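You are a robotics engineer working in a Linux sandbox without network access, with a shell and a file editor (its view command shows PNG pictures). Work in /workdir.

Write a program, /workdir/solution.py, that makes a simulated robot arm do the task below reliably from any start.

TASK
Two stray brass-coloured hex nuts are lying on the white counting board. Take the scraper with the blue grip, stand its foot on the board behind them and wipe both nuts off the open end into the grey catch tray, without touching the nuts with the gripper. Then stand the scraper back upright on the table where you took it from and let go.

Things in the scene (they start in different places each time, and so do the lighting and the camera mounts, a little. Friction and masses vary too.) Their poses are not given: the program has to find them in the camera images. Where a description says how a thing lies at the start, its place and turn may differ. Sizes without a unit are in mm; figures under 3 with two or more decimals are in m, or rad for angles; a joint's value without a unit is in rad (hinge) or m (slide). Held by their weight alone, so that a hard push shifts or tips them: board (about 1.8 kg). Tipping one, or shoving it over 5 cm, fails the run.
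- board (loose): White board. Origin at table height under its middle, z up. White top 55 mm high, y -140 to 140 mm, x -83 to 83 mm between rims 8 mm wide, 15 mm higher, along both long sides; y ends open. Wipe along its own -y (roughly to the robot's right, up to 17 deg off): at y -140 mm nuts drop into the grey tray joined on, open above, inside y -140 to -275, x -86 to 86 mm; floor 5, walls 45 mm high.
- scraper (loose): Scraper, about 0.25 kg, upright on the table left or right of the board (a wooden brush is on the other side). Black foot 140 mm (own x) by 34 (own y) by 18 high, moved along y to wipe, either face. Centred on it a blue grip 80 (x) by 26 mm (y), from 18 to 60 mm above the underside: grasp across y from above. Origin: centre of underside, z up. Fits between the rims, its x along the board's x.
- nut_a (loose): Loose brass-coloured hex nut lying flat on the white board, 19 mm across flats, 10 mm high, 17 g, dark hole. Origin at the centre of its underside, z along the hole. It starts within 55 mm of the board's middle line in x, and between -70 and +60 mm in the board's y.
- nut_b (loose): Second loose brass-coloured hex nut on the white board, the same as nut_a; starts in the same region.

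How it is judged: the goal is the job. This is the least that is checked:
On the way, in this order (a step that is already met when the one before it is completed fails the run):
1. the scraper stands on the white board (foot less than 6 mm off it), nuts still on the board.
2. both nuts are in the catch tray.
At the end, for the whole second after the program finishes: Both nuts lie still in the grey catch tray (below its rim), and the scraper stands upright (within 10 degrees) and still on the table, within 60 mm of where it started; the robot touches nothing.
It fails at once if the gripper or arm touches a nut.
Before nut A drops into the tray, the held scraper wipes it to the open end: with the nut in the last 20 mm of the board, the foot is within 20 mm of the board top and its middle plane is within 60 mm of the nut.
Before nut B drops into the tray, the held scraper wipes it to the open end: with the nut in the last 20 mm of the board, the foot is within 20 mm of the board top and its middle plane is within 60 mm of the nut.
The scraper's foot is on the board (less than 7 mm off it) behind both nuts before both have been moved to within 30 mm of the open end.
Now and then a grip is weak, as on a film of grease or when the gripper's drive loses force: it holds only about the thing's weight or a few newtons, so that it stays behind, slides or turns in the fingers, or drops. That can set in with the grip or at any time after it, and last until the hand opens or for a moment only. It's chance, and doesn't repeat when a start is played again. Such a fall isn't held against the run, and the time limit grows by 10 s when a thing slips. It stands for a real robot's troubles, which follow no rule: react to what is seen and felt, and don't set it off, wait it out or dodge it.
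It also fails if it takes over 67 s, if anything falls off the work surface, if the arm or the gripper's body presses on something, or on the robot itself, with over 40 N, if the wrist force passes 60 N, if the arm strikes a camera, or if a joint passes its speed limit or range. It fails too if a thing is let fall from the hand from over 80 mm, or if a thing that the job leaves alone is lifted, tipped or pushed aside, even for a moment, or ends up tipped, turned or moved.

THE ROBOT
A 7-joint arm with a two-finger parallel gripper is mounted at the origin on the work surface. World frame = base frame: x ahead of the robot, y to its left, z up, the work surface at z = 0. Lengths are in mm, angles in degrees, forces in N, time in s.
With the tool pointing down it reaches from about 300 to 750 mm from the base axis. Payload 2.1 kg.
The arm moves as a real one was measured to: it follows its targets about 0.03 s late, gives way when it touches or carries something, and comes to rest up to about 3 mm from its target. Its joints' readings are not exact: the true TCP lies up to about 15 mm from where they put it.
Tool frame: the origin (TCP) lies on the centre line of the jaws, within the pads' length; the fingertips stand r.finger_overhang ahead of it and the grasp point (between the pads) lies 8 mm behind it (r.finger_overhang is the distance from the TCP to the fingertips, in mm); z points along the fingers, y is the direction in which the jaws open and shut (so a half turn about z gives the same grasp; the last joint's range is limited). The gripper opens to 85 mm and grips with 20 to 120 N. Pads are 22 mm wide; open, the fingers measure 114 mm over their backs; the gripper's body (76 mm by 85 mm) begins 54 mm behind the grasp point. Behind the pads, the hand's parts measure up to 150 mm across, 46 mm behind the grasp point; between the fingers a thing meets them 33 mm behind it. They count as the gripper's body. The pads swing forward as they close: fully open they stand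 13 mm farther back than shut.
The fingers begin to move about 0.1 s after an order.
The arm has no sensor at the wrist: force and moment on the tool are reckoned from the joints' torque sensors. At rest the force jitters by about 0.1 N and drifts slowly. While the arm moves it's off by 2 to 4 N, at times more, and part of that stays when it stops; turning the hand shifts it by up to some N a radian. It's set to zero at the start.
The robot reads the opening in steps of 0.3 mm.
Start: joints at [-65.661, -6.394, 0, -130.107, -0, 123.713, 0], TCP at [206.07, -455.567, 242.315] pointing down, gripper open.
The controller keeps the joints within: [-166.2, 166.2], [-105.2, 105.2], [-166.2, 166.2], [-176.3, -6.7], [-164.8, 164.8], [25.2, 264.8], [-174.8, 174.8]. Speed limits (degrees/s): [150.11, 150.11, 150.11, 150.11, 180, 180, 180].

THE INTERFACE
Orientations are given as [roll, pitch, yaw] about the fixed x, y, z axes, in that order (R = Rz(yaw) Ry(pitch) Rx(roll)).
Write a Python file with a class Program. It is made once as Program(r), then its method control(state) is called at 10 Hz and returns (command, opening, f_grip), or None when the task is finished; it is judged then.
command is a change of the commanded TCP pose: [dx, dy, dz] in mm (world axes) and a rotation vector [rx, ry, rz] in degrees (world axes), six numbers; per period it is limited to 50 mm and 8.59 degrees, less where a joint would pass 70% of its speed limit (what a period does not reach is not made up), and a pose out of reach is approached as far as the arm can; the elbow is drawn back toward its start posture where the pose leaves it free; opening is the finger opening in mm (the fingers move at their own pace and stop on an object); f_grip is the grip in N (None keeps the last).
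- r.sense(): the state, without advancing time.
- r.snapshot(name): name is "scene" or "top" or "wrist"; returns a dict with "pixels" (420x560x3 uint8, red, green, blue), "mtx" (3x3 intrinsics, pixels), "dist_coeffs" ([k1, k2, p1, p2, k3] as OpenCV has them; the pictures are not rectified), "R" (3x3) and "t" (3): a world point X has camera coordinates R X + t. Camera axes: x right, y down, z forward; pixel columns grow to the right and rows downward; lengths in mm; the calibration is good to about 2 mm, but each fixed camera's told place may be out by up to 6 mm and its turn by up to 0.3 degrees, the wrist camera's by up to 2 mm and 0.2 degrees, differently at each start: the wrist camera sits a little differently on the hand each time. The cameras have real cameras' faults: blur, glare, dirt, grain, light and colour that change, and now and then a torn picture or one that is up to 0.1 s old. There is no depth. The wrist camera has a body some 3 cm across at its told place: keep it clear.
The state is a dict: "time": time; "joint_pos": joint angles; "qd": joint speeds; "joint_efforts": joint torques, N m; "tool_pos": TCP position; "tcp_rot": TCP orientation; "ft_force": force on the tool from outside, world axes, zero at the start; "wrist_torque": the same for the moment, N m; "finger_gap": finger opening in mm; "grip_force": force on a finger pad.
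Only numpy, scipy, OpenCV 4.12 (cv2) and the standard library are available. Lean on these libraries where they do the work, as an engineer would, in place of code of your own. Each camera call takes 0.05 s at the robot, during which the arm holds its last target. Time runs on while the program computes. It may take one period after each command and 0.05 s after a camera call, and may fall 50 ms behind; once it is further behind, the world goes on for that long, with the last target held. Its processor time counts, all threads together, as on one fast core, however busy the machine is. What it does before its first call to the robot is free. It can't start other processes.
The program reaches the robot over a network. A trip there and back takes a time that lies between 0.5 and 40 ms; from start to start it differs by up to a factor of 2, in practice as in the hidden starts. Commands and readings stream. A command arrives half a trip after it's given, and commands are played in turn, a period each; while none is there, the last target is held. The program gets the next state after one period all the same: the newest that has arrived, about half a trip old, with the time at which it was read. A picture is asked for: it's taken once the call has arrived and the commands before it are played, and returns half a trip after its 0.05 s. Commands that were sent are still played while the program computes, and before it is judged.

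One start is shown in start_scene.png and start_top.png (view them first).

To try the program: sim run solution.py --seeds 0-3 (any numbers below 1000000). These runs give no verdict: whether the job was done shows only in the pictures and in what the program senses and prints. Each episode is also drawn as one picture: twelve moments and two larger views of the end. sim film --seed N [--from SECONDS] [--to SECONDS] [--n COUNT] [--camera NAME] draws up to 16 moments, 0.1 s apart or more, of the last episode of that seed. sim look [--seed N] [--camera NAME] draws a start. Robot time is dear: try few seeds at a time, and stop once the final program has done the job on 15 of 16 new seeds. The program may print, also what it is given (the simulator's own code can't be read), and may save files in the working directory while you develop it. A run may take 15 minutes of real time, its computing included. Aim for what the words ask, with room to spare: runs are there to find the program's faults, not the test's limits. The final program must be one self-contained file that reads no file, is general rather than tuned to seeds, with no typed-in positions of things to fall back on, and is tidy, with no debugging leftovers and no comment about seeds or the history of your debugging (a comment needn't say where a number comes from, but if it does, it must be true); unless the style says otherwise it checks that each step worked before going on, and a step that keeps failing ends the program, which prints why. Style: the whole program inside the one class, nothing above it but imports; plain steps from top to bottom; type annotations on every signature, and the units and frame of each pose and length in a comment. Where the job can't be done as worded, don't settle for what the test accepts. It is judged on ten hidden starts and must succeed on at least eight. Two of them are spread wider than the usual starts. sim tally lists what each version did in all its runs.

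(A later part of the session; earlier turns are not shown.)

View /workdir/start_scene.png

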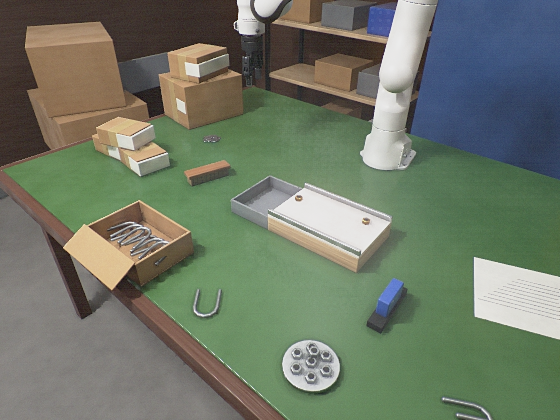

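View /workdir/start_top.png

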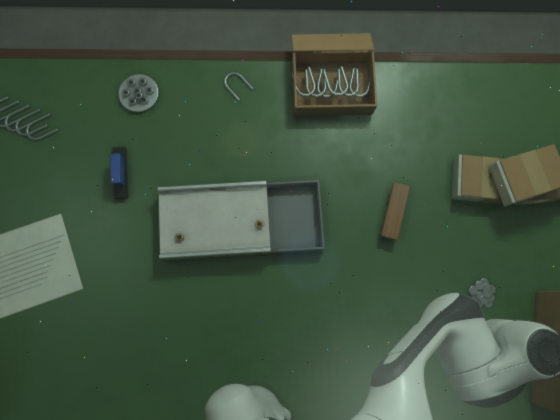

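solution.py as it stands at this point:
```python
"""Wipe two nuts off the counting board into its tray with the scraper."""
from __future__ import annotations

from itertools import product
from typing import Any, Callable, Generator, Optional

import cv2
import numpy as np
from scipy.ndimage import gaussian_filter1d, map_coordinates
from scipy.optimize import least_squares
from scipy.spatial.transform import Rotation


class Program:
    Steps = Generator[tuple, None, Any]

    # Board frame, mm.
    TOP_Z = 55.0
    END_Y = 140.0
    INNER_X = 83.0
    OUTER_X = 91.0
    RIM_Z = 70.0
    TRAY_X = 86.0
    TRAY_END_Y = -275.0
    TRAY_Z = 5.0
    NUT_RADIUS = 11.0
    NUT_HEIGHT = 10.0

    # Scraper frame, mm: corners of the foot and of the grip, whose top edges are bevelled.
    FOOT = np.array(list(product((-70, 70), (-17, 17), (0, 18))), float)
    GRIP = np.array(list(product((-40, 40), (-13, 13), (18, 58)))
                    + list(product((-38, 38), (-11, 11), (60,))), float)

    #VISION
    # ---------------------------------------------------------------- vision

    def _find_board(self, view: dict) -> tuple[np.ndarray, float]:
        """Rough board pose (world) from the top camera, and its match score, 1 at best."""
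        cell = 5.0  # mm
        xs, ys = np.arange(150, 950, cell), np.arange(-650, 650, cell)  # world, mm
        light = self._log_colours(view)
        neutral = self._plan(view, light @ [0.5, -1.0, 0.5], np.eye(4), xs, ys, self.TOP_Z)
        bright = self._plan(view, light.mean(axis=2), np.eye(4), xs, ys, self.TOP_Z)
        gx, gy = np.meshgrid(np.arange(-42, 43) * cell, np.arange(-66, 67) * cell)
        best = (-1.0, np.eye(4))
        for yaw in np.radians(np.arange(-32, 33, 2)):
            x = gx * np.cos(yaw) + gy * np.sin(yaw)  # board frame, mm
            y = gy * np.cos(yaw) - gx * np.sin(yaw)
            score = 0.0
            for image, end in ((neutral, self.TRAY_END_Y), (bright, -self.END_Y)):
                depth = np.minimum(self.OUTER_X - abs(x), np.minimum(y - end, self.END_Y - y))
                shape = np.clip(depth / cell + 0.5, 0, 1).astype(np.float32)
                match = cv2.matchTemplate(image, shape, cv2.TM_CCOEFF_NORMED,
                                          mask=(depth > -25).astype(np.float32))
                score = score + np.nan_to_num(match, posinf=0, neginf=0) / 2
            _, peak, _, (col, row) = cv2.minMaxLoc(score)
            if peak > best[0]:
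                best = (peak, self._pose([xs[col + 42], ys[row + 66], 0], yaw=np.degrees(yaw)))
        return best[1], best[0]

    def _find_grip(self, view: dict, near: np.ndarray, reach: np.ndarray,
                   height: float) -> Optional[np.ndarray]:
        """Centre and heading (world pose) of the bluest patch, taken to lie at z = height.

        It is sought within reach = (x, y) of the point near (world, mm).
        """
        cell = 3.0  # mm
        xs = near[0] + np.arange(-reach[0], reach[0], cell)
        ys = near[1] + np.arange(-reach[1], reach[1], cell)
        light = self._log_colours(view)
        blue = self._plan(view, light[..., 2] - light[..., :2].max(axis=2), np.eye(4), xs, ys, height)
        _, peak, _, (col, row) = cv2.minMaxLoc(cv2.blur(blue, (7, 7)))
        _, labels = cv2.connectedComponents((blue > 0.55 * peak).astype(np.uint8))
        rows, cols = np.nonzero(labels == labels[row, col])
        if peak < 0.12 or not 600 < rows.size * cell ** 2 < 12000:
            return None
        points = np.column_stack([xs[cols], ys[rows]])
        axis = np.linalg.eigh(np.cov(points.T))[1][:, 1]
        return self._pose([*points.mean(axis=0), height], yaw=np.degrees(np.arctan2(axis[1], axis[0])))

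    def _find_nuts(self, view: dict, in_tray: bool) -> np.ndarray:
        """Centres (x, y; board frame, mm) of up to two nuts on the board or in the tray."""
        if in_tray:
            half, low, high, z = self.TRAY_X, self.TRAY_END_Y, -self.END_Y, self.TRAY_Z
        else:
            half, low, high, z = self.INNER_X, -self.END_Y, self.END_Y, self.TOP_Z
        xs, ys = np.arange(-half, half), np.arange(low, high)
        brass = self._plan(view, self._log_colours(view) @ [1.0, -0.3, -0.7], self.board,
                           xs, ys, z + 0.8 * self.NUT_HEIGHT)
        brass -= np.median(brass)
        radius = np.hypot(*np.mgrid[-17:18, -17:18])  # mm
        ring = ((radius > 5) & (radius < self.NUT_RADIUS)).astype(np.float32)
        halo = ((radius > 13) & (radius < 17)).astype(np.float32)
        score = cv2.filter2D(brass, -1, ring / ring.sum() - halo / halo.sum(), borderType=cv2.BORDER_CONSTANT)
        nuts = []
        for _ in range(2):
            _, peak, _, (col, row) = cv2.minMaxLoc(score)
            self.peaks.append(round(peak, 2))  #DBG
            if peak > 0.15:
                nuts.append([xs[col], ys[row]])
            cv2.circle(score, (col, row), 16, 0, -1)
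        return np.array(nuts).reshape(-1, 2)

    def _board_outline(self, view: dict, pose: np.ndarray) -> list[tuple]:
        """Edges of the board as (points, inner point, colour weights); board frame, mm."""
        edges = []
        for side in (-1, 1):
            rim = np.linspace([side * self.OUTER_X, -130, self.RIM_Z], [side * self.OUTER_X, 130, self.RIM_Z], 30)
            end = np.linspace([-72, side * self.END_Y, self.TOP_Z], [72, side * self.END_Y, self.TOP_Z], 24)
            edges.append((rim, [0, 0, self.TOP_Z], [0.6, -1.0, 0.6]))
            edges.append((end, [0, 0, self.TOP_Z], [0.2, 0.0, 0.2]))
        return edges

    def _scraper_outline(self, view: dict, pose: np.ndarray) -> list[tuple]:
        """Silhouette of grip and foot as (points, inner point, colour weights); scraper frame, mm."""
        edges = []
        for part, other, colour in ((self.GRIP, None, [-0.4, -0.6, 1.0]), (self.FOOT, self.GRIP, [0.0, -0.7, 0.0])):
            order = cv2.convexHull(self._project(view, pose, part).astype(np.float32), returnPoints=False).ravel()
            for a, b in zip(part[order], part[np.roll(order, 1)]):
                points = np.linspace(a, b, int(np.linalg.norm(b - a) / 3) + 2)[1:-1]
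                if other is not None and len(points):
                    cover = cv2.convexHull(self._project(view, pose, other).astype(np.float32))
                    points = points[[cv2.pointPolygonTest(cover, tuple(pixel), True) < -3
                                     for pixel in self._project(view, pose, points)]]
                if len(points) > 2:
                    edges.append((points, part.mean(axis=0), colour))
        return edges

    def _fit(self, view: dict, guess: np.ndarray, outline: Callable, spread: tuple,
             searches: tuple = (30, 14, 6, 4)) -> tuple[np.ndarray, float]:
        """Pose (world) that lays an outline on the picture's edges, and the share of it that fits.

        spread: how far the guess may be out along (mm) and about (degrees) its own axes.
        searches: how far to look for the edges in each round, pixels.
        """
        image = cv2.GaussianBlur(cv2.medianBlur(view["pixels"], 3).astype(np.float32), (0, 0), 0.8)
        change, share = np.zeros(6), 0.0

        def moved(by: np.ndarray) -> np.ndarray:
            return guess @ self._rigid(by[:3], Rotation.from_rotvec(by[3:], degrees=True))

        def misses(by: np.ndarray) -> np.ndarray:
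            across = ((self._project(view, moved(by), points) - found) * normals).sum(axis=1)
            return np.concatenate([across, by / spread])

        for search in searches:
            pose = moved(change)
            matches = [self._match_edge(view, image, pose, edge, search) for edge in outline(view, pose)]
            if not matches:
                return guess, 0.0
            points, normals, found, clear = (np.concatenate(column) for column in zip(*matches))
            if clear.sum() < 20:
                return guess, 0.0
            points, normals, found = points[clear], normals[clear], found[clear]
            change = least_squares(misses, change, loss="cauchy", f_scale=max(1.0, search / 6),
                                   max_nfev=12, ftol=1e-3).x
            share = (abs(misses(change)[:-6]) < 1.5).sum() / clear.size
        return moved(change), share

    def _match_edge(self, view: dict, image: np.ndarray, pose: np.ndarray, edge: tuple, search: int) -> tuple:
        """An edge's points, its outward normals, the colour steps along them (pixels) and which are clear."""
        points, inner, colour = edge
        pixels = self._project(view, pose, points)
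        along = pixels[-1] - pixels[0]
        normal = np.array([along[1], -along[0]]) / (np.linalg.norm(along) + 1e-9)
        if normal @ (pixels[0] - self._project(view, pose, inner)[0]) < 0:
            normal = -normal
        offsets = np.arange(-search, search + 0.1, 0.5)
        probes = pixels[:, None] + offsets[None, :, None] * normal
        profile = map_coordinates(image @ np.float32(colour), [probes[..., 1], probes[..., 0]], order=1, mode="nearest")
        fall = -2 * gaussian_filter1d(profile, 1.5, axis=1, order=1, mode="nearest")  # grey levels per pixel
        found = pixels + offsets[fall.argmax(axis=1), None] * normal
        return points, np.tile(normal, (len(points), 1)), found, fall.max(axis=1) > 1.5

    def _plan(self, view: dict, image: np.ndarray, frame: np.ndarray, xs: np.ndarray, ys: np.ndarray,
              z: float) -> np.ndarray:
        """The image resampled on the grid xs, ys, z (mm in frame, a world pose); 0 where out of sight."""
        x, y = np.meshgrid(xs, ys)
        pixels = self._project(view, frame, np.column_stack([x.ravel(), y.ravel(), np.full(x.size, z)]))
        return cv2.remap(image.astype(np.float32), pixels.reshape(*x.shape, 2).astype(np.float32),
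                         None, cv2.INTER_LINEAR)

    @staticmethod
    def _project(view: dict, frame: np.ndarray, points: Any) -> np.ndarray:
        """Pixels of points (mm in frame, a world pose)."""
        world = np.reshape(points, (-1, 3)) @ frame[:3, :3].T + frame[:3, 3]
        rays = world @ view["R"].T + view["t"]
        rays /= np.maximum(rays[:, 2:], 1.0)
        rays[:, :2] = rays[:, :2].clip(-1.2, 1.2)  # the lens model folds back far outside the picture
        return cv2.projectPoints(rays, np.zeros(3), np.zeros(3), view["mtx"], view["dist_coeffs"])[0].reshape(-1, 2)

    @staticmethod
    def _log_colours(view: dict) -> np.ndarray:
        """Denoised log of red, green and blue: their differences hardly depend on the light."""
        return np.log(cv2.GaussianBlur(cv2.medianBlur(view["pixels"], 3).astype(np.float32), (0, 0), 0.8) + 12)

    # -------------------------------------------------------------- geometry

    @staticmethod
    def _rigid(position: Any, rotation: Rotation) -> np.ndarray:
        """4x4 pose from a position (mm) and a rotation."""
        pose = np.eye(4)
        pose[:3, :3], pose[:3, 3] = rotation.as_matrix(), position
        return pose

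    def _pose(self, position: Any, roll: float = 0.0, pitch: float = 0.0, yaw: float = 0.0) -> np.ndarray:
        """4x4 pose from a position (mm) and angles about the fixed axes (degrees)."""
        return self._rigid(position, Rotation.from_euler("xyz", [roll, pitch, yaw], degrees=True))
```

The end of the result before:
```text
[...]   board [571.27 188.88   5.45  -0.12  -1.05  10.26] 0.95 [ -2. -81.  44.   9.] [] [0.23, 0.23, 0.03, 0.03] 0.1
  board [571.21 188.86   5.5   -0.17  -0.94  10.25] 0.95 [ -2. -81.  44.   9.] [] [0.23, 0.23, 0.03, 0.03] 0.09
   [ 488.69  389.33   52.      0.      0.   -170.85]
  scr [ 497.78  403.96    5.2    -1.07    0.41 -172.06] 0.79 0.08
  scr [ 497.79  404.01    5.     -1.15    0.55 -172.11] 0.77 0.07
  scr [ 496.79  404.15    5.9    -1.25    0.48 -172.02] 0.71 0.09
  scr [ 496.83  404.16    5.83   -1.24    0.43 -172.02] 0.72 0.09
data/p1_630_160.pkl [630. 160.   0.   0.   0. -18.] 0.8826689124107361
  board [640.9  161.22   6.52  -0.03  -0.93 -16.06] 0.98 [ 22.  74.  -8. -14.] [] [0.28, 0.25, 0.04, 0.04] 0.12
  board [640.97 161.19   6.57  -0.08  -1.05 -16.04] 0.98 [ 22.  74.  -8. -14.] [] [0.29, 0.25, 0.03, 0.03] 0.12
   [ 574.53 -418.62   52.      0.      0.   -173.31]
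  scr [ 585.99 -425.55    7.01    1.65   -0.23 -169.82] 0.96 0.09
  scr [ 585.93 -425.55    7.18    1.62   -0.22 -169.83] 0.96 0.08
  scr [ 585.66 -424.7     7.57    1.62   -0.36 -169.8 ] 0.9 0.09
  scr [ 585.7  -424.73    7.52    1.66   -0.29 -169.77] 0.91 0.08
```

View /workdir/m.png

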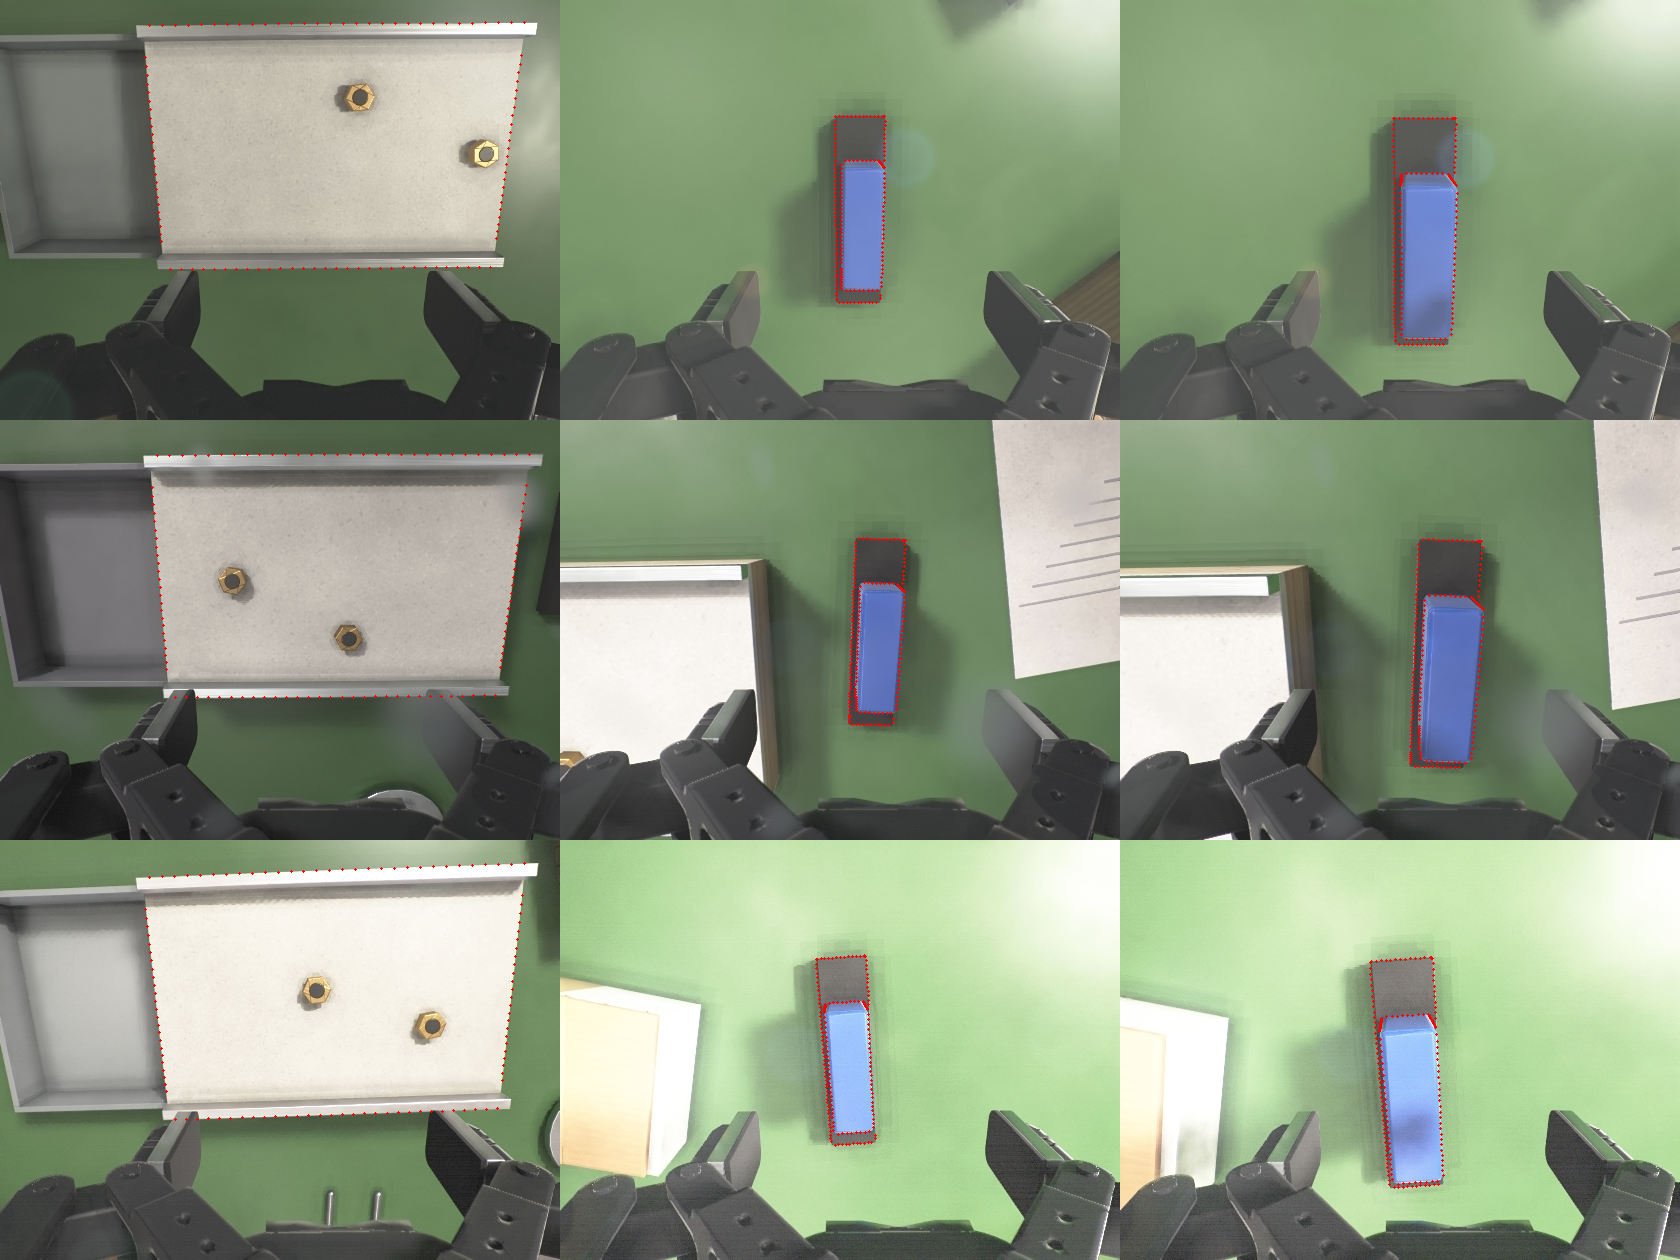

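```bash
cd /workdir; python3 -c "
import pickle,numpy as np
np.set_printoptions(precision=1,suppress=True,linewidth=170)
d=pickle.load(open('data/p1_415_165.pkl','rb'))
for s in d['log'][:48]: print(round(s['time'],2),s['tool_pos'],s['qd'],s['ft_force'])
"
```

```text
0.0 [ 205.8 -455.   241.6] [-0.1 -0.1 -0.  -0.  -0.  -0.1 -0.1] [0. 0. 0.]
0.58 [ 205.8 -455.   241.6] [ 0.2  0.1  0.  -0.  -0.1 -0.1  0.1] [ 0.1 -0.2 -0. ]
0.68 [ 206.1 -454.8  241.6] [ 0.2 -0.1  0.9 -0.3 -0.  -0.  -0.1] [-0.2 -1.   0.3]
0.78 [ 208.1 -451.5  240.9] [ 3.4 -6.2  3.3 -8.   0.  -0.  -0. ] [ 0.6 -2.7  0.2]
0.88 [ 212.4 -441.4  240.6] [  6.7 -15.3   5.8 -16.5  -0.1   0.7  -0.1] [-1.5 -3.1  0.2]
0.98 [ 218.5 -426.7  241.1] [  8.6 -20.7   7.4 -21.6   2.2   1.3   0.4] [-0.8 -1.8  0.3]
1.08 [ 225.8 -408.2  241.1] [ 11.3 -23.3   9.2 -25.    3.4   1.4   0.5] [-1.9 -1.8  0.6]
1.18 [ 235.  -386.1  240.4] [ 14.9 -26.3  11.7 -27.2   5.2   1.1   2.3] [-0.9 -2.7  1.1]
1.28 [ 245.8 -360.3  239.9] [ 18.7 -29.5  13.7 -28.6   7.4  -0.1   3.7] [ 1.  -1.9 -0.5]
1.38 [ 257.9 -331.5  239.6] [ 22.8 -31.1  15.7 -28.6  10.   -0.    5.3] [ 0.4 -2.7  1.2]
1.48 [ 270.8 -300.   238.8] [ 27.1 -30.1  17.5 -26.6  12.4  -2.7   7.4] [ 0.8 -2.   0.6]
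1.58 [ 284.2 -266.1  238. ] [ 31.7 -27.8  19.4 -22.2  14.7  -4.2  10.2] [-1.1 -2.   1.5]
1.68 [ 298.4 -230.7  237.5] [ 35.7 -23.6  20.9 -17.3  16.2  -4.7  13.2] [-0.3 -1.2 -0.1]
1.78 [ 312.9 -194.1  236.9] [ 38.5 -17.1  21.9 -11.6  16.9  -3.7  16.1] [ 0.  -0.3  0.5]
1.88 [ 327.5 -157.2  236.1] [39.9 -9.  22.4 -4.8 16.  -1.9 18.6] [ 0.1 -2.1  1.4]
1.98 [ 342.1 -120.3  235.2] [39.5 -0.3 22.3  1.3 14.1  0.1 20.3] [-0.1 -2.4  1.2]
2.08 [354.9 -84.  234.4] [36.7  3.9 22.   6.3 11.1  0.4 20.7] [0.5 0.  2.3]
2.18 [368.1 -49.1 234.6] [33.5 14.6 20.4 13.8  6.8  4.1 21.5] [ 0.4 -1.1  1.4]
2.28 [381.6 -16.  233.8] [28.8 22.9 18.2 18.2  1.6  6.  21.1] [ 0.8 -4.2  1.4]
2.38 [394.3  14.6 232.5] [24.4 25.2 15.9 20.2 -0.   6.5 18.7] [-0.7 -1.2  1.9]
2.48 [405.7  43.1 231.8] [21.1 25.  13.4 21.2 -5.5  5.1 18.3] [ 1.6 -0.9  0.8]
2.58 [415.5  67.6 231.5] [18.8 24.6  9.5 20.9 -9.6  4.1 17.8] [ 0.5 -1.9  0.4]
2.68 [424.1  88.6 231.1] [ 16.5  23.3   5.6  19.3 -10.7   3.3  15.3] [ 1.1 -1.2  0.9]
2.78 [431.2 105.4 230.5] [ 14.8  19.9   1.7  16.3 -10.7   2.1  12.8] [ 1.3 -1.2  1.4]
2.88 [436.7 118.1 230.2] [12.  14.9  0.  12.5 -9.4  1.1 10.2] [ 2.3 -1.7  2.1]
2.98 [440.2 126.9 230. ] [11.8  9.3 -4.3  7.5 -7.2  0.4  7.4] [ 1.2 -0.6  2. ]
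3.08 [441.9 130.7 230. ] [11.   3.7 -9.6  2.2 -5.  -0.1  3.8] [ 0.8 -0.8 -0.1]
3.18 [442.3 130.4 230.2] [  9.6   0.8 -10.8   0.   -3.1   0.1   1.4] [ 0.3 -1.4 -0.1]
3.28 [442.5 129.8 230.7] [ 10.1   0.8 -10.    0.   -2.9  -0.1   2. ] [ 0.5 -1.9 -0.3]
3.38 [442.3 130.1 230.7] [10.1  1.4 -9.2  0.1 -3.2  0.1  3. ] [ 0.5 -0.6 -0.8]
3.48 [442.1 130.3 230.6] [ 9.5  0.9 -9.2 -0.  -3.   0.2  2.3] [ 1.8  0.  -0. ]
3.58 [442.3 130.2 230.6] [ 9.   1.1 -9.   0.1 -2.7  0.2  1.8] [ 1.7 -0.9  0.4]
3.81 [442.4 131.4 230.2] [ 7.6  3.  -3.3  0.8 -2.   2.5 14.6] [ 2.2 -2.5  0.9]
3.91 [443.5 139.3 228.5] [14.1 13.1  0.4  8.2 -5.   4.6 43.7] [-0.7 -2.1  1. ]
4.01 [447.  156.7 224.9] [12.9 24.2 10.9 16.9 -9.   6.4 70.7] [-0.3 -3.7 -0. ]
4.11 [452.  181.6 219.4] [ 13.8  33.   15.2  24.3 -14.3   7.2  92.7] [ 0.4 -2.6  2. ]
4.21 [458.2 211.5 213. ] [ 17.4  40.9  14.5  32.2 -21.7   5.7 110.6] [ 0.7 -3.6  3.2]
4.31 [465.2 245.4 205.9] [ 23.9  48.9   9.9  41.1 -28.7   2.3 123.3] [-0.2 -4.   2.8]
4.41 [473.  281.9 198. ] [ 23.1  53.9  10.5  48.  -33.7   0.  126.5] [-0.8 -1.7  1.5]
4.51 [481.5 319.  189.8] [ 36.1  54.8  -4.4  54.3 -30.5  -7.  121. ] [ 1.1 -1.5  2. ]
4.61 [489.3 354.8 181.9] [ 46.2  51.6 -17.1  58.6 -22.7 -12.2 107.2] [-0.8 -1.6  0.6]
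4.71 [496.5 388.  174.7] [ 45.5  45.4 -20.8  57.5 -13.4 -14.2  88.6] [-0.4 -0.9  1.6]
4.81 [502.6 416.4 168.5] [ 39.9  37.6 -20.9  51.9  -5.8 -14.3  68.1] [-0.7  0.3  0.3]
4.91 [507.8 438.5 163.6] [ 31.5  28.7 -18.7  42.5  -0.3 -12.5  46.9] [-2.3 -0.5  1.4]
5.01 [511.8 453.5 160.5] [ 21.9  17.8 -15.   28.1  -0.1  -9.1  27.4] [-1.6  0.4  0.2]
5.11 [514.4 460.5 159.1] [ 11.6   5.2 -10.7  10.1   4.1  -4.    6.2] [-1.6 -0.8  0.6]
5.21 [515.2 461.2 159.3] [ 5.  -1.4 -7.6  0.   5.1 -0.3 -3.3] [-1.1 -2.1  0.5]
5.31 [516.1 460.  159.7] [ 5.1 -1.2 -7.6  0.1  5.5  0.  -3.8] [-1.4  0.1  0.6]
```

```bash
cd /workdir; sed -n '/# -* vision/,$p' solution.py > vision.txt
python3 - <<'E'
v=open('/workdir/vision.txt').read()
old=v[v.index("        xs, ys = np.arange(-half, half)"):v.index("    def _board_outline")]
new='''        pad = 17  # mm
        xs, ys = np.arange(-half - pad, half + pad), np.arange(low - pad, high + pad)
        brass = self._plan(view, self._log_colours(view) @ [1.0, -0.3, -0.7], self.board,
                           xs, ys, z + 0.8 * self.NUT_HEIGHT)
        radius = np.hypot(*np.mgrid[-pad:pad + 1, -pad:pad + 1])  # mm
        ring = ((radius > 5) & (radius < 10)).astype(np.float32)
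        halo = ((radius > 13) & (radius < pad)).astype(np.float32)
        score = cv2.filter2D(brass, -1, ring / ring.sum() - halo / halo.sum())[pad:-pad, pad:-pad].copy()
        nuts = []
        for _ in range(2):
            _, peak, _, (col, row) = cv2.minMaxLoc(score)
            self._dbg("nut peak", in_tray, round(peak, 2), xs[col + pad], ys[row + pad])  #DBG
            if peak > 0.12:
                nuts.append([xs[col + pad], ys[row + pad]])
            cv2.circle(score, (col, row), 16, 0, -1)
        return np.array(nuts).reshape(-1, 2)

'''
open('/workdir/vision.txt','w').write(v.replace(old,new))
E
cat > head.txt <<'E'
"""Wipe two nuts off the counting board into its tray with the scraper."""
from itertools import product
from typing import Any, Callable, Generator, Optional

import cv2
import numpy as np
from scipy.ndimage import gaussian_filter1d, map_coordinates
from scipy.optimize import least_squares
from scipy.spatial.transform import Rotation


class Program:
    """The job is a generator (_job) that yields one command per control period.

    Poses are 4x4 matrices with lengths in mm. "World" is the base frame as the joint readings
    give it; whatever the hand goes near is first measured in it with the wrist camera.
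    """

    Steps = Generator[np.ndarray, None, Any]

    class Failed(Exception):
        """A step keeps failing, and the program ends."""

    class Slipped(Exception):
        """The scraper is not properly in the hand and has to be taken afresh."""

    # Board frame, mm.
    TOP_Z = 55.0
    END_Y = 140.0
    INNER_X = 83.0
    OUTER_X = 91.0
    RIM_Z = 70.0
    TRAY_X = 86.0
    TRAY_END_Y = -275.0
    TRAY_Z = 5.0
    CARRY_Z = 80.0  # the foot's underside while it is carried
    WIPE_END_Y = -126.0  # the foot's middle when its face is just past the open end

    # Nut, mm.
    NUT_RADIUS = 11.0
    NUT_HEIGHT = 10.0

    # Scraper frame, mm: corners of the foot and of the grip, whose top edges are bevelled.
    FOOT_HALF_Y = 17.0
    FOOT = np.array(list(product((-70, 70), (-17, 17), (0, 18))), float)
    GRIP = np.array(list(product((-40, 40), (-13, 13), (18, 58)))
                    + list(product((-38, 38), (-11, 11), (60,))), float)
    # The tool's pose in the scraper frame, mm: pointing down, fingertips clear of the foot.
    GRASP = np.array([[1, 0, 0, 0], [0, -1, 0, 0], [0, 0, -1, 34], [0, 0, 0, 1]], float)

    PERIOD = 0.1  # s
    WIDE, NARROW = 85.0, 48.0  # finger openings, mm
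    GRIP_FORCE = 60.0  # N
    FREE_SPEED, CARRY_SPEED, WIPE_SPEED = 300.0, 170.0, 70.0  # mean speeds, mm/s

    def __init__(self, r: Any) -> None:
        self.r = r
        self.state: dict = {}
        self.opening = self.WIDE  # mm
        self.holding = False
        self.command = np.eye(4)  # commanded tool pose, world
        self.board = np.eye(4)  # board pose, world
        self.scraper = np.eye(4)  # scraper pose where last seen or held, world
        self.home: Optional[np.ndarray] = None  # scraper pose at the start, world
        self.in_hand = np.linalg.inv(self.GRASP)  # scraper pose, tool frame
        self.nuts = np.empty((0, 2))  # x, y of the nuts still to wipe, board frame, mm
        self.steps = self._job()

    def control(self, state: dict) -> Optional[tuple]:
        self.state = state
        self.log.append((state, self.command.copy(), self.opening))  #DBG
        try:
            return next(self.steps), self.opening, self.GRIP_FORCE
        except StopIteration:
            print("Done: both nuts are in the tray and the scraper is back.")
        except self.Failed as reason:
            print(f"Stopped: {reason}.")
        self._dump()  #DBG
        return None

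    # --------------------------------------------------------------- the job

    def _job(self) -> Steps:
        """Look, take the scraper, wipe, put it back and check; start over after a slip or a miss."""
        self.command = self._tool()
        yield from self._survey()
        yield from self._measure_board()
        for _ in range(6):
            try:
                yield from self._measure_scraper()
                yield from self._take_scraper()
                if len(self.nuts):
                    yield from self._stand_behind_nuts()
                    yield from self._wipe()
                yield from self._put_back()
            except self.Slipped as reason:
                print(f"{self.state['time']:.1f} s: {reason}; taking the scraper again.")
                yield from self._let_go()
                continue
            if (yield from self._count_nuts_in_tray()) == 2:
                return
            yield from self._measure_board()
        raise self.Failed("the scraper kept slipping, or a nut kept being missed")

    def _survey(self) -> Steps:
        """Find the board and the scraper roughly, with the top camera."""
        for _ in range(5):
            view = self._snapshot("top")
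            self.board, score = self._find_board(view)
            grip = self._find_grip(view, np.array([525, 0]), np.array([350, 700]), 52)
            yield from self._wait(1)
            if score > 0.55 and grip is not None:
                self.scraper = grip @ self._pose([0, 0, -52])
                return
        raise self.Failed("the top camera does not show both the board and the scraper")

    def _measure_board(self) -> Steps:
        """Measure the board and the nuts on it with the wrist camera."""
        wanted = 2 if self.home is None else 1
        for x, y in ((42, -5), (48, 25), (36, -35), (42, 5)):  # viewpoints, board frame, mm
            yield from self._travel(self.board @ self._pose([x, y, 235], roll=180))
            view = self._snapshot("wrist")
            pose, share = self._fit(view, self.board, self._board_outline, (20, 20, 15, 0.5, 0.5, 4))
            self._dbg("board", pose, share)  #DBG
            if share < 0.6:
                continue
            self.board = pose
            self.nuts = self._find_nuts(view, in_tray=False)
            self.board = self._without_hand_tilt(pose)
            if len(self.nuts) >= wanted:
                return
        raise self.Failed("the wrist camera does not show the board with the nuts that are still to be wiped")

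    def _measure_scraper(self) -> Steps:
        """Measure the scraper with the wrist camera, from above."""
        for shift in (0, 20, -20):  # of the viewpoint along the scraper's y, mm
            spot = self._turned_for_wrist(self._level(self.scraper))
            yield from self._travel(spot @ self._pose([0, shift, 130], roll=180))
            view = self._snapshot("wrist")
            grip = self._find_grip(view, spot[:2, 3], np.array([150, 150]), spot[2, 3] + 55)
            if grip is None:
                continue
            pose, share = self._fit(view, grip @ self._pose([0, 0, -55]), self._scraper_outline,
                                    (15, 15, 15, 1, 1, 5), (20, 10, 4))
            self._dbg("scraper", pose, share)  #DBG
            if share > 0.55:
                self.scraper = self._turned_for_wrist(self._without_hand_tilt(pose))
                if self.home is None:
                    self.home = self.scraper
                return
        raise self.Failed("the wrist camera does not show the scraper")

    def _take_scraper(self) -> Steps:
        """Grasp the grip from above, lift a little to see that it holds, and lift to carrying height."""
        grasp = self.scraper @ self.GRASP
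        self.opening = self.NARROW
        yield from self._move(grasp @ self._pose([0, 0, -50]), 150)
        if (yield from self._move(grasp, 80, limit=15)):
            raise self.Slipped("the fingers met something on the way down")
        yield from self._wait(1)
        yield from self._set_fingers(0)
        if not 22 < self.state["finger_gap"] < 31:
            raise self.Slipped("the fingers did not close on the grip")
        self.holding = True
        self.in_hand = np.linalg.inv(self.GRASP)
        yield from self._lift()

    def _stand_behind_nuts(self) -> Steps:
        """Carry the scraper along the board's middle line and stand it on the board behind the nuts."""
        x = self._lane()  # board frame, mm
        y = self.nuts[:, 1].max() + self.NUT_RADIUS + self.FOOT_HALF_Y  # the foot would just touch a nut
        y_inside = self.END_Y - self.FOOT_HALF_Y - 3  # the whole foot is on the board
        y = max(y + 7, min(y + 20, y_inside))
        yield from self._carry(self._route(self._held()) + [self.board @ self._pose([x, y, self.CARRY_Z])])
        yield from self._check_hold()
        if (yield from self._move(self._tool_for([x, y, self.TOP_Z + 5]), 50, limit=12)):
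            raise self.Slipped("the foot met something above the board")
        if y > y_inside:
            # No room behind the nut: slide in over the end until the board is under the foot.
            yield from self._move(self._tool_for([x, y_inside, self.TOP_Z + 4]), 40)
        yield from self._touch_down()

    def _wipe(self) -> Steps:
        """Slide the foot to the open end, draw it back onto the board and lift it."""
        x, y, z, _ = np.linalg.inv(self.board) @ self.command @ self.in_hand[:, 3]  # board frame, mm
        if (yield from self._move(self._tool_for([x, self.WIPE_END_Y, z]), self.WIPE_SPEED, limit=25)):
            raise self.Slipped("the foot jammed")
        yield from self._wait(3)
        self.nuts = np.empty((0, 2))
        yield from self._move(self._tool_for([x, self.WIPE_END_Y + 30, z + 2]), self.WIPE_SPEED)
        yield from self._lift()

    def _put_back(self) -> Steps:
        """Stand the scraper where it was taken from, let go and see that it stands."""
        above = self.home.copy()
        above[2, 3] = self.board[2, 3] + self.CARRY_Z
        yield from self._carry(self._route(self.home) + [above])
        yield from self._check_hold()
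        if (yield from self._move(self.home @ self._pose([0, 0, 5]) @ np.linalg.inv(self.in_hand), 90, limit=15)):
            raise self.Slipped("the foot met something above the table")
        yield from self._touch_down()
        yield from self._let_go()
        yield from self._measure_scraper()
        if np.linalg.norm(self.scraper[:3, 3] - self.home[:3, 3]) > 25 or self._tilt(self.scraper) > 6:
            raise self.Slipped("the scraper does not stand in its place")

    def _count_nuts_in_tray(self) -> Steps:
        """Look into the tray with the wrist camera and return the number of nuts."""
        for x, y in ((42, -150), (60, -165)):  # viewpoints, board frame, mm
            yield from self._travel(self.board @ self._pose([x, y, 190], roll=180))
            count = len(self._find_nuts(self._snapshot("wrist"), in_tray=True))
            if count == 2:
                break
        return count

    # ------------------------------------------------------ handling the tool

    def _lift(self) -> Steps:
        """Lift the scraper to carrying height, checking just off the ground that it comes along."""
        yield from self._move(self._pose([0, 0, 10]) @ self.command, 40)
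        yield from self._check_hold()
        target = self._level(self._held())
        target[2, 3] = self.board[2, 3] + self.CARRY_Z
        yield from self._move(target @ np.linalg.inv(self.in_hand), 100)
        yield from self._check_hold()

    def _check_hold(self) -> Steps:
        """Measure the scraper in the hand with the wrist camera; it must sit as it was grasped."""
        yield from self._wait(2)
        for _ in range(2):
            view = self._snapshot("wrist")
            tool = self._tool()
            pose, share = self._fit(view, tool @ self.in_hand, self._scraper_outline, (5, 1, 5, 0.5, 5, 0.5), (24, 10, 4))
            slip = self.GRASP @ np.linalg.inv(tool) @ pose  # in the frame of a scraper held as planned
            self._dbg("hold", slip, share)  #DBG
            if share > 0.4 and abs(slip[0, 3]) < 8 and -5 < slip[2, 3] < 8 and self._tilt(slip) < 4:
                self.in_hand = np.linalg.inv(tool) @ pose
                return
            yield from self._wait(1)
        raise self.Slipped("the scraper has moved in the fingers")

    def _touch_down(self) -> Steps:
        """Lower the scraper until the ground is felt, and ease off."""
        yield from self._wait(2)
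        rest = self.state["ft_force"][2]  # N
        for _ in range(16):
            yield from self._step(self._pose([0, 0, -0.8]) @ self.command)
            if self.state["ft_force"][2] - rest > 7:
                self._dbg("touch", np.linalg.inv(self.board) @ self._held(), np.linalg.inv(self.home) @ self._held())  #DBG
                yield from self._step(self._pose([0, 0, self._tool()[2, 3] - self.command[2, 3]]) @ self.command)
                yield from self._wait(1)
                return
        raise self.Slipped("no ground was felt under the foot")

    def _let_go(self) -> Steps:
        """Open the fingers and withdraw upward."""
        self.holding = False
        yield from self._set_fingers(self.NARROW)
        yield from self._move(self._pose([0, 0, 50]) @ self.command, 120)
        self.opening = self.WIDE

    def _lane(self) -> float:
        """The foot's x (board frame, mm): the middle, or as little off it as gets it behind every nut."""
        left, right = self.nuts[:, 0].min(), self.nuts[:, 0].max()
        return float(np.clip(max(right - 58, 0) + min(left + 58, 0), -7, 7))

    def _route(self, place: np.ndarray) -> list[np.ndarray]:
        """The waypoint (scraper pose, world) on the board's middle line at the end nearer to place, if any."""
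        x, y, _, _ = np.linalg.inv(self.board) @ place[:, 3]  # board frame, mm
        if y < self.TRAY_END_Y:
            return [self.board @ self._pose([0, self.TRAY_END_Y, self.CARRY_Z])]
        if y > self.END_Y:
            return [self.board @ self._pose([0, self.END_Y + 20, self.CARRY_Z])]
        return []

    def _carry(self, waypoints: list[np.ndarray]) -> Steps:
        """Carry the scraper through the waypoints (its poses, world)."""
        for waypoint in waypoints:
            yield from self._move(waypoint @ np.linalg.inv(self.in_hand), self.CARRY_SPEED)

    def _held(self) -> np.ndarray:
        """Pose (world) of the scraper in the hand."""
        return self._tool() @ self.in_hand

    def _tool_for(self, foot: list) -> np.ndarray:
        """Tool pose (world) that puts the held scraper square at foot (board frame, mm)."""
        return self.board @ self._pose(foot) @ np.linalg.inv(self.in_hand)

    # ---------------------------------------------------------------- motion

    def _travel(self, target: np.ndarray) -> Steps:
        """Take the empty hand to target (tool pose, world) and let it come to rest for a picture."""
        for _ in range(3):
            yield from self._move(target, self.FREE_SPEED)
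            yield from self._wait(3)
            self.command = self._tool()
            if np.linalg.norm(self.command[:3, 3] - target[:3, 3]) < 15:
                return
        raise self.Failed("a viewpoint is out of reach")

    def _move(self, target: np.ndarray, speed: float, limit: float = np.inf) -> Steps:
        """Move smoothly in a line to target (tool pose, world) at a mean speed (mm/s).

        Returns True, having backed off, if the force changes by more than limit (N) on the way.
        """
        start, force = self.command, self.state["ft_force"]
        shift = target[:3, 3] - start[:3, 3]
        first = Rotation.from_matrix(start[:3, :3])
        turn = Rotation.from_matrix(target[:3, :3] @ start[:3, :3].T).as_rotvec(degrees=True)
        wrist = abs(turn[2] - self._bearing(target) + self._bearing(start))  # the last joint's share, degrees
        duration = max(np.linalg.norm(shift) / speed, np.linalg.norm(turn) / 50, wrist / 65, 0.3)  # s
        count = int(np.ceil(duration / self.PERIOD))
        for part in (1 - np.cos(np.linspace(0, np.pi, count + 1)[1:])) / 2:
            yield from self._step(self._rigid(start[:3, 3] + part * shift,
                                              Rotation.from_rotvec(part * turn, degrees=True) * first))
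            if np.linalg.norm(self.state["ft_force"] - force) > limit:
                yield from self._step(self._pose(-2 * shift / np.linalg.norm(shift)) @ self._tool())
                return True
        return False

    def _step(self, target: np.ndarray) -> Steps:
        """Command target (tool pose, world) for one period, and feel whether the scraper is still held."""
        turn = Rotation.from_matrix(target[:3, :3] @ self.command[:3, :3].T).as_rotvec(degrees=True)
        shift = target[:3, 3] - self.command[:3, 3]
        self.command = target
        yield np.concatenate([shift, turn])
        if self.holding:
            if self.state["finger_gap"] < 20:
                raise self.Slipped("the scraper has left the fingers")
            self.scraper = self._held()

    def _wait(self, periods: int) -> Steps:
        """Hold still."""
        for _ in range(periods):
            yield from self._step(self.command)

    def _set_fingers(self, opening: float) -> Steps:
        """Order an opening (mm) and wait until the fingers have stopped."""
        self.opening = opening
        yield from self._wait(2)
        for _ in range(15):
            gap = self.state["finger_gap"]
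            yield from self._wait(1)
            if abs(self.state["finger_gap"] - gap) < 0.5:
                return

    def _snapshot(self, camera: str) -> dict:
        """Take a picture and refresh the state."""
        view = self.r.snapshot(camera)
        self.state = self.r.sense()
        self.views.append((self.state, camera, view))  #DBG
        return view

    def _tool(self) -> np.ndarray:
        """Measured tool pose, world."""
        return self._pose(self.state["tool_pos"], *self.state["tcp_rot"])

E
cat > tail.txt <<'E'

    def _level(self, pose: np.ndarray) -> np.ndarray:
        """The pose (world) with its position and heading kept, set upright."""
        return self._pose(pose[:3, 3], yaw=np.degrees(np.arctan2(pose[1, 0], pose[0, 0])))

    def _without_hand_tilt(self, pose: np.ndarray) -> np.ndarray:
        """Correct the position of a level thing (pose, world) just seen by the wrist camera.

        Its apparent tilt is the hand's, which the joint readings miss, and it shifts the thing
        sideways in proportion to its distance. The tilt is kept, so that the hand arrives square.
        """
        tool = self._tool()[:3, 3]
        result = pose.copy()
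        if self._tilt(pose) < 3:
            result[:3, 3] = tool + self._level(pose)[:3, :3] @ pose[:3, :3].T @ (pose[:3, 3] - tool)
        return result

    def _turned_for_wrist(self, scraper: np.ndarray) -> np.ndarray:
        """Of the scraper's two equivalent poses (world), the one that suits the last joint's range."""
        heading = np.radians(self._bearing(scraper) / 2)
        if scraper[:2, 0] @ [np.cos(heading), np.sin(heading)] < 0:
            return scraper @ self._pose([0, 0, 0], yaw=180)
        return scraper

    @staticmethod
    def _bearing(pose: np.ndarray) -> float:
        """Direction of a pose (world) from the base axis, degrees."""
        return float(np.degrees(np.arctan2(pose[1, 3], pose[0, 3])))

    @staticmethod
    def _tilt(pose: np.ndarray) -> float:
        """Angle between a pose's z and its frame's z, degrees."""
        return float(np.degrees(np.arccos(np.clip(pose[2, 2], -1, 1))))
    log: list = []  #DBG
    views: list = []  #DBG
    def _dbg(self, *a):  #DBG
        f = lambda T: np.r_[T[:3, 3], Rotation.from_matrix(T[:3, :3]).as_euler("xyz", degrees=True)].round(1).tolist()  #DBG
        print(f"{self.state['time']:.1f}", *[f(x) if getattr(x, "shape", 0) == (4, 4) else round(x, 2) if isinstance(x, float) else x for x in a])  #DBG
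    def _dump(self):  #DBG
        import pickle  #DBG
        name = f"/workdir/data/r_{self.board[0, 3]:.0f}_{self.board[1, 3]:.0f}.pkl"  #DBG
        print(name)  #DBG
        pickle.dump(dict(log=self.log, views=self.views, board=self.board, home=self.home), open(name, "wb"))  #DBG
E
cat head.txt vision.txt tail.txt > dev.py; sim run dev.py --seeds 0,2
```

```text
seed 0: ran (42.75 s, 0.35 s of it while the program computed)
  peaks (forces smoothed over 0.04 s; joint_speed as a share of its limit): {'wrist_N': 5.19, 'joint_speed': 0.35}
  printed:
    3.5 board [641.2, 161.2, 6.5, 0.1, -1.0, -16.1] 1.0
    3.5 nut peak False 0.29 -8.0 -14.0
    3.5 nut peak False 0.26 22.0 75.0
    5.8 scraper [585.7, -425.1, 7.4, 1.6, -0.2, -169.8] 0.93
    7.9 hold [-0.1, 1.9, -3.7, -0.4, 2.7, 0.9] 0.65
    9.0 hold [-0.5, 2.4, -4.6, -0.2, 3.0, 0.9] 0.64
    13.5 hold [-0.4, 2.5, -4.9, -0.2, 3.0, 1.0] 0.64
    15.1 touch [-1.1, 118.9, 55.5, 0.1, 0.2, -0.1] [204.9, 670.9, 75.3, 1.7, -0.3, -26.4]
    20.3 hold [-0.5, 2.9, -5.5, 0.2, 3.9, 1.2] 0.63
    20.5 hold [-0.8, 2.8, -6.1, 0.1, 4.0, 1.3] 0.63
    20.6 s: the scraper has moved in the fingers; taking the scraper again.
    22.1 scraper [607.8, 68.4, 59.8, -0.1, 1.0, 163.0] 0.94
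    24.3 hold [-0.1, 2.9, -6.0, 0.1, 4.2, 1.2] 0.54
    24.5 hold [-0.6, 2.9, -6.6, 0.1, 4.7, 1.3] 0.51
    24.6 s: the scraper has moved in the fingers; taking the scraper again.
    26.1 scraper [604.9, 67.2, 58.3, 0.3, 0.9, 164.2] 0.9
    28.3 hold [-4.3, 2.9, -6.2, 0.1, 8.1, 1.8] 0.5
    28.4 hold [-4.3, 2.9, -7.0, 0.1, 8.7, 1.9] 0.5
    28.6 s: the scraper has moved in the fingers; taking the scraper again.
    30.1 scraper [603.3, 65.9, 58.2, 0.2, 1.0, 165.4] 0.83
    32.3 hold [-2.3, 3.0, -6.5, 0.2, 7.3, 1.7] 0.54
    32.4 hold [-2.4, 3.0, -7.0, 0.3, 7.1, 1.7] 0.54
    32.5 s: the scraper has moved in the fingers; taking the scraper again.
    34.1 scraper [600.2, 65.1, 59.8, 0.2, 1.0, 166.6] 0.89
    36.3 hold [0.3, 2.9, -7.6, 0.2, 4.4, 1.3] 0.59
    36.4 hold [-0.1, 2.8, -7.7, 0.2, 4.7, 1.3] 0.59
    36.5 s: the scraper has moved in the fingers; taking the scraper again.
    38.1 scraper [598.8, 64.5, 59.8, 0.1, 1.1, 165.7] 0.85
    40.3 hold [0.5, 2.8, -7.5, 0.2, 4.3, 1.2] 0.6
    40.4 hold [0.5, 2.8, -8.0, 0.2, 4.1, 1.2] 0.58
    40.5 s: the scraper has moved in the fingers; taking the scraper again.
    Stopped: the scraper kept slipping, or a nut kept being missed.
    /workdir/data/r_637_162.pkl
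seed 2: ran (30.12 s, 0.38 s of it while the program computed)
  peaks (forces smoothed over 0.04 s; joint_speed as a share of its limit): {'wrist_N': 5.3, 'joint_speed': 0.33}
  printed:
    3.2 board [536.6, 146.1, 4.0, -0.0, -0.7, -13.6] 1.0
    3.2 nut peak False 0.26 -42.0 19.0
    3.2 nut peak False 0.19 1.0 117.0
    5.2 scraper [584.6, -326.7, 5.0, 0.3, 0.9, 135.1] 0.81
    7.2 hold [1.7, 2.2, -3.3, -0.2, 3.0, 0.7] 0.55
    8.3 hold [1.3, 2.2, -3.5, 0.1, 2.9, 0.8] 0.62
    12.6 hold [1.3, 2.1, -2.8, 0.2, 2.9, 0.7] 0.64
    15.0 touch [-0.5, 119.3, 56.2, -0.0, 0.2, -0.1] [-430.2, 400.1, 64.8, 0.7, 0.1, 31.1]
    20.1 hold [1.5, 2.4, -2.5, 0.5, 2.7, 0.8] 0.62
    20.7 hold [1.6, 2.5, -2.5, 0.5, 2.8, 0.8] 0.61
    23.5 hold [1.4, 2.2, -2.7, 0.2, 2.7, 0.6] 0.64
    25.6 touch [157.8, -446.0, -1.0, -0.5, 0.1, -31.3] [-1.8, -0.2, 1.0, 0.1, 0.3, -0.0]
    27.3 scraper [583.1, -326.4, 3.2, 0.6, 1.1, 134.5] 0.72
    28.8 nut peak True 0.36 -35.0 -182.0
    28.8 nut peak True 0.34 5.0 -180.0
    Done: both nuts are in the tray and the scraper is back.
    /workdir/data/r_534_147.pkl
seed 0 drawn, picture: /workdir/pics/film_20_0.png
seed 2 drawn, picture: /workdir/pics/film_20_2.png
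2 run
```

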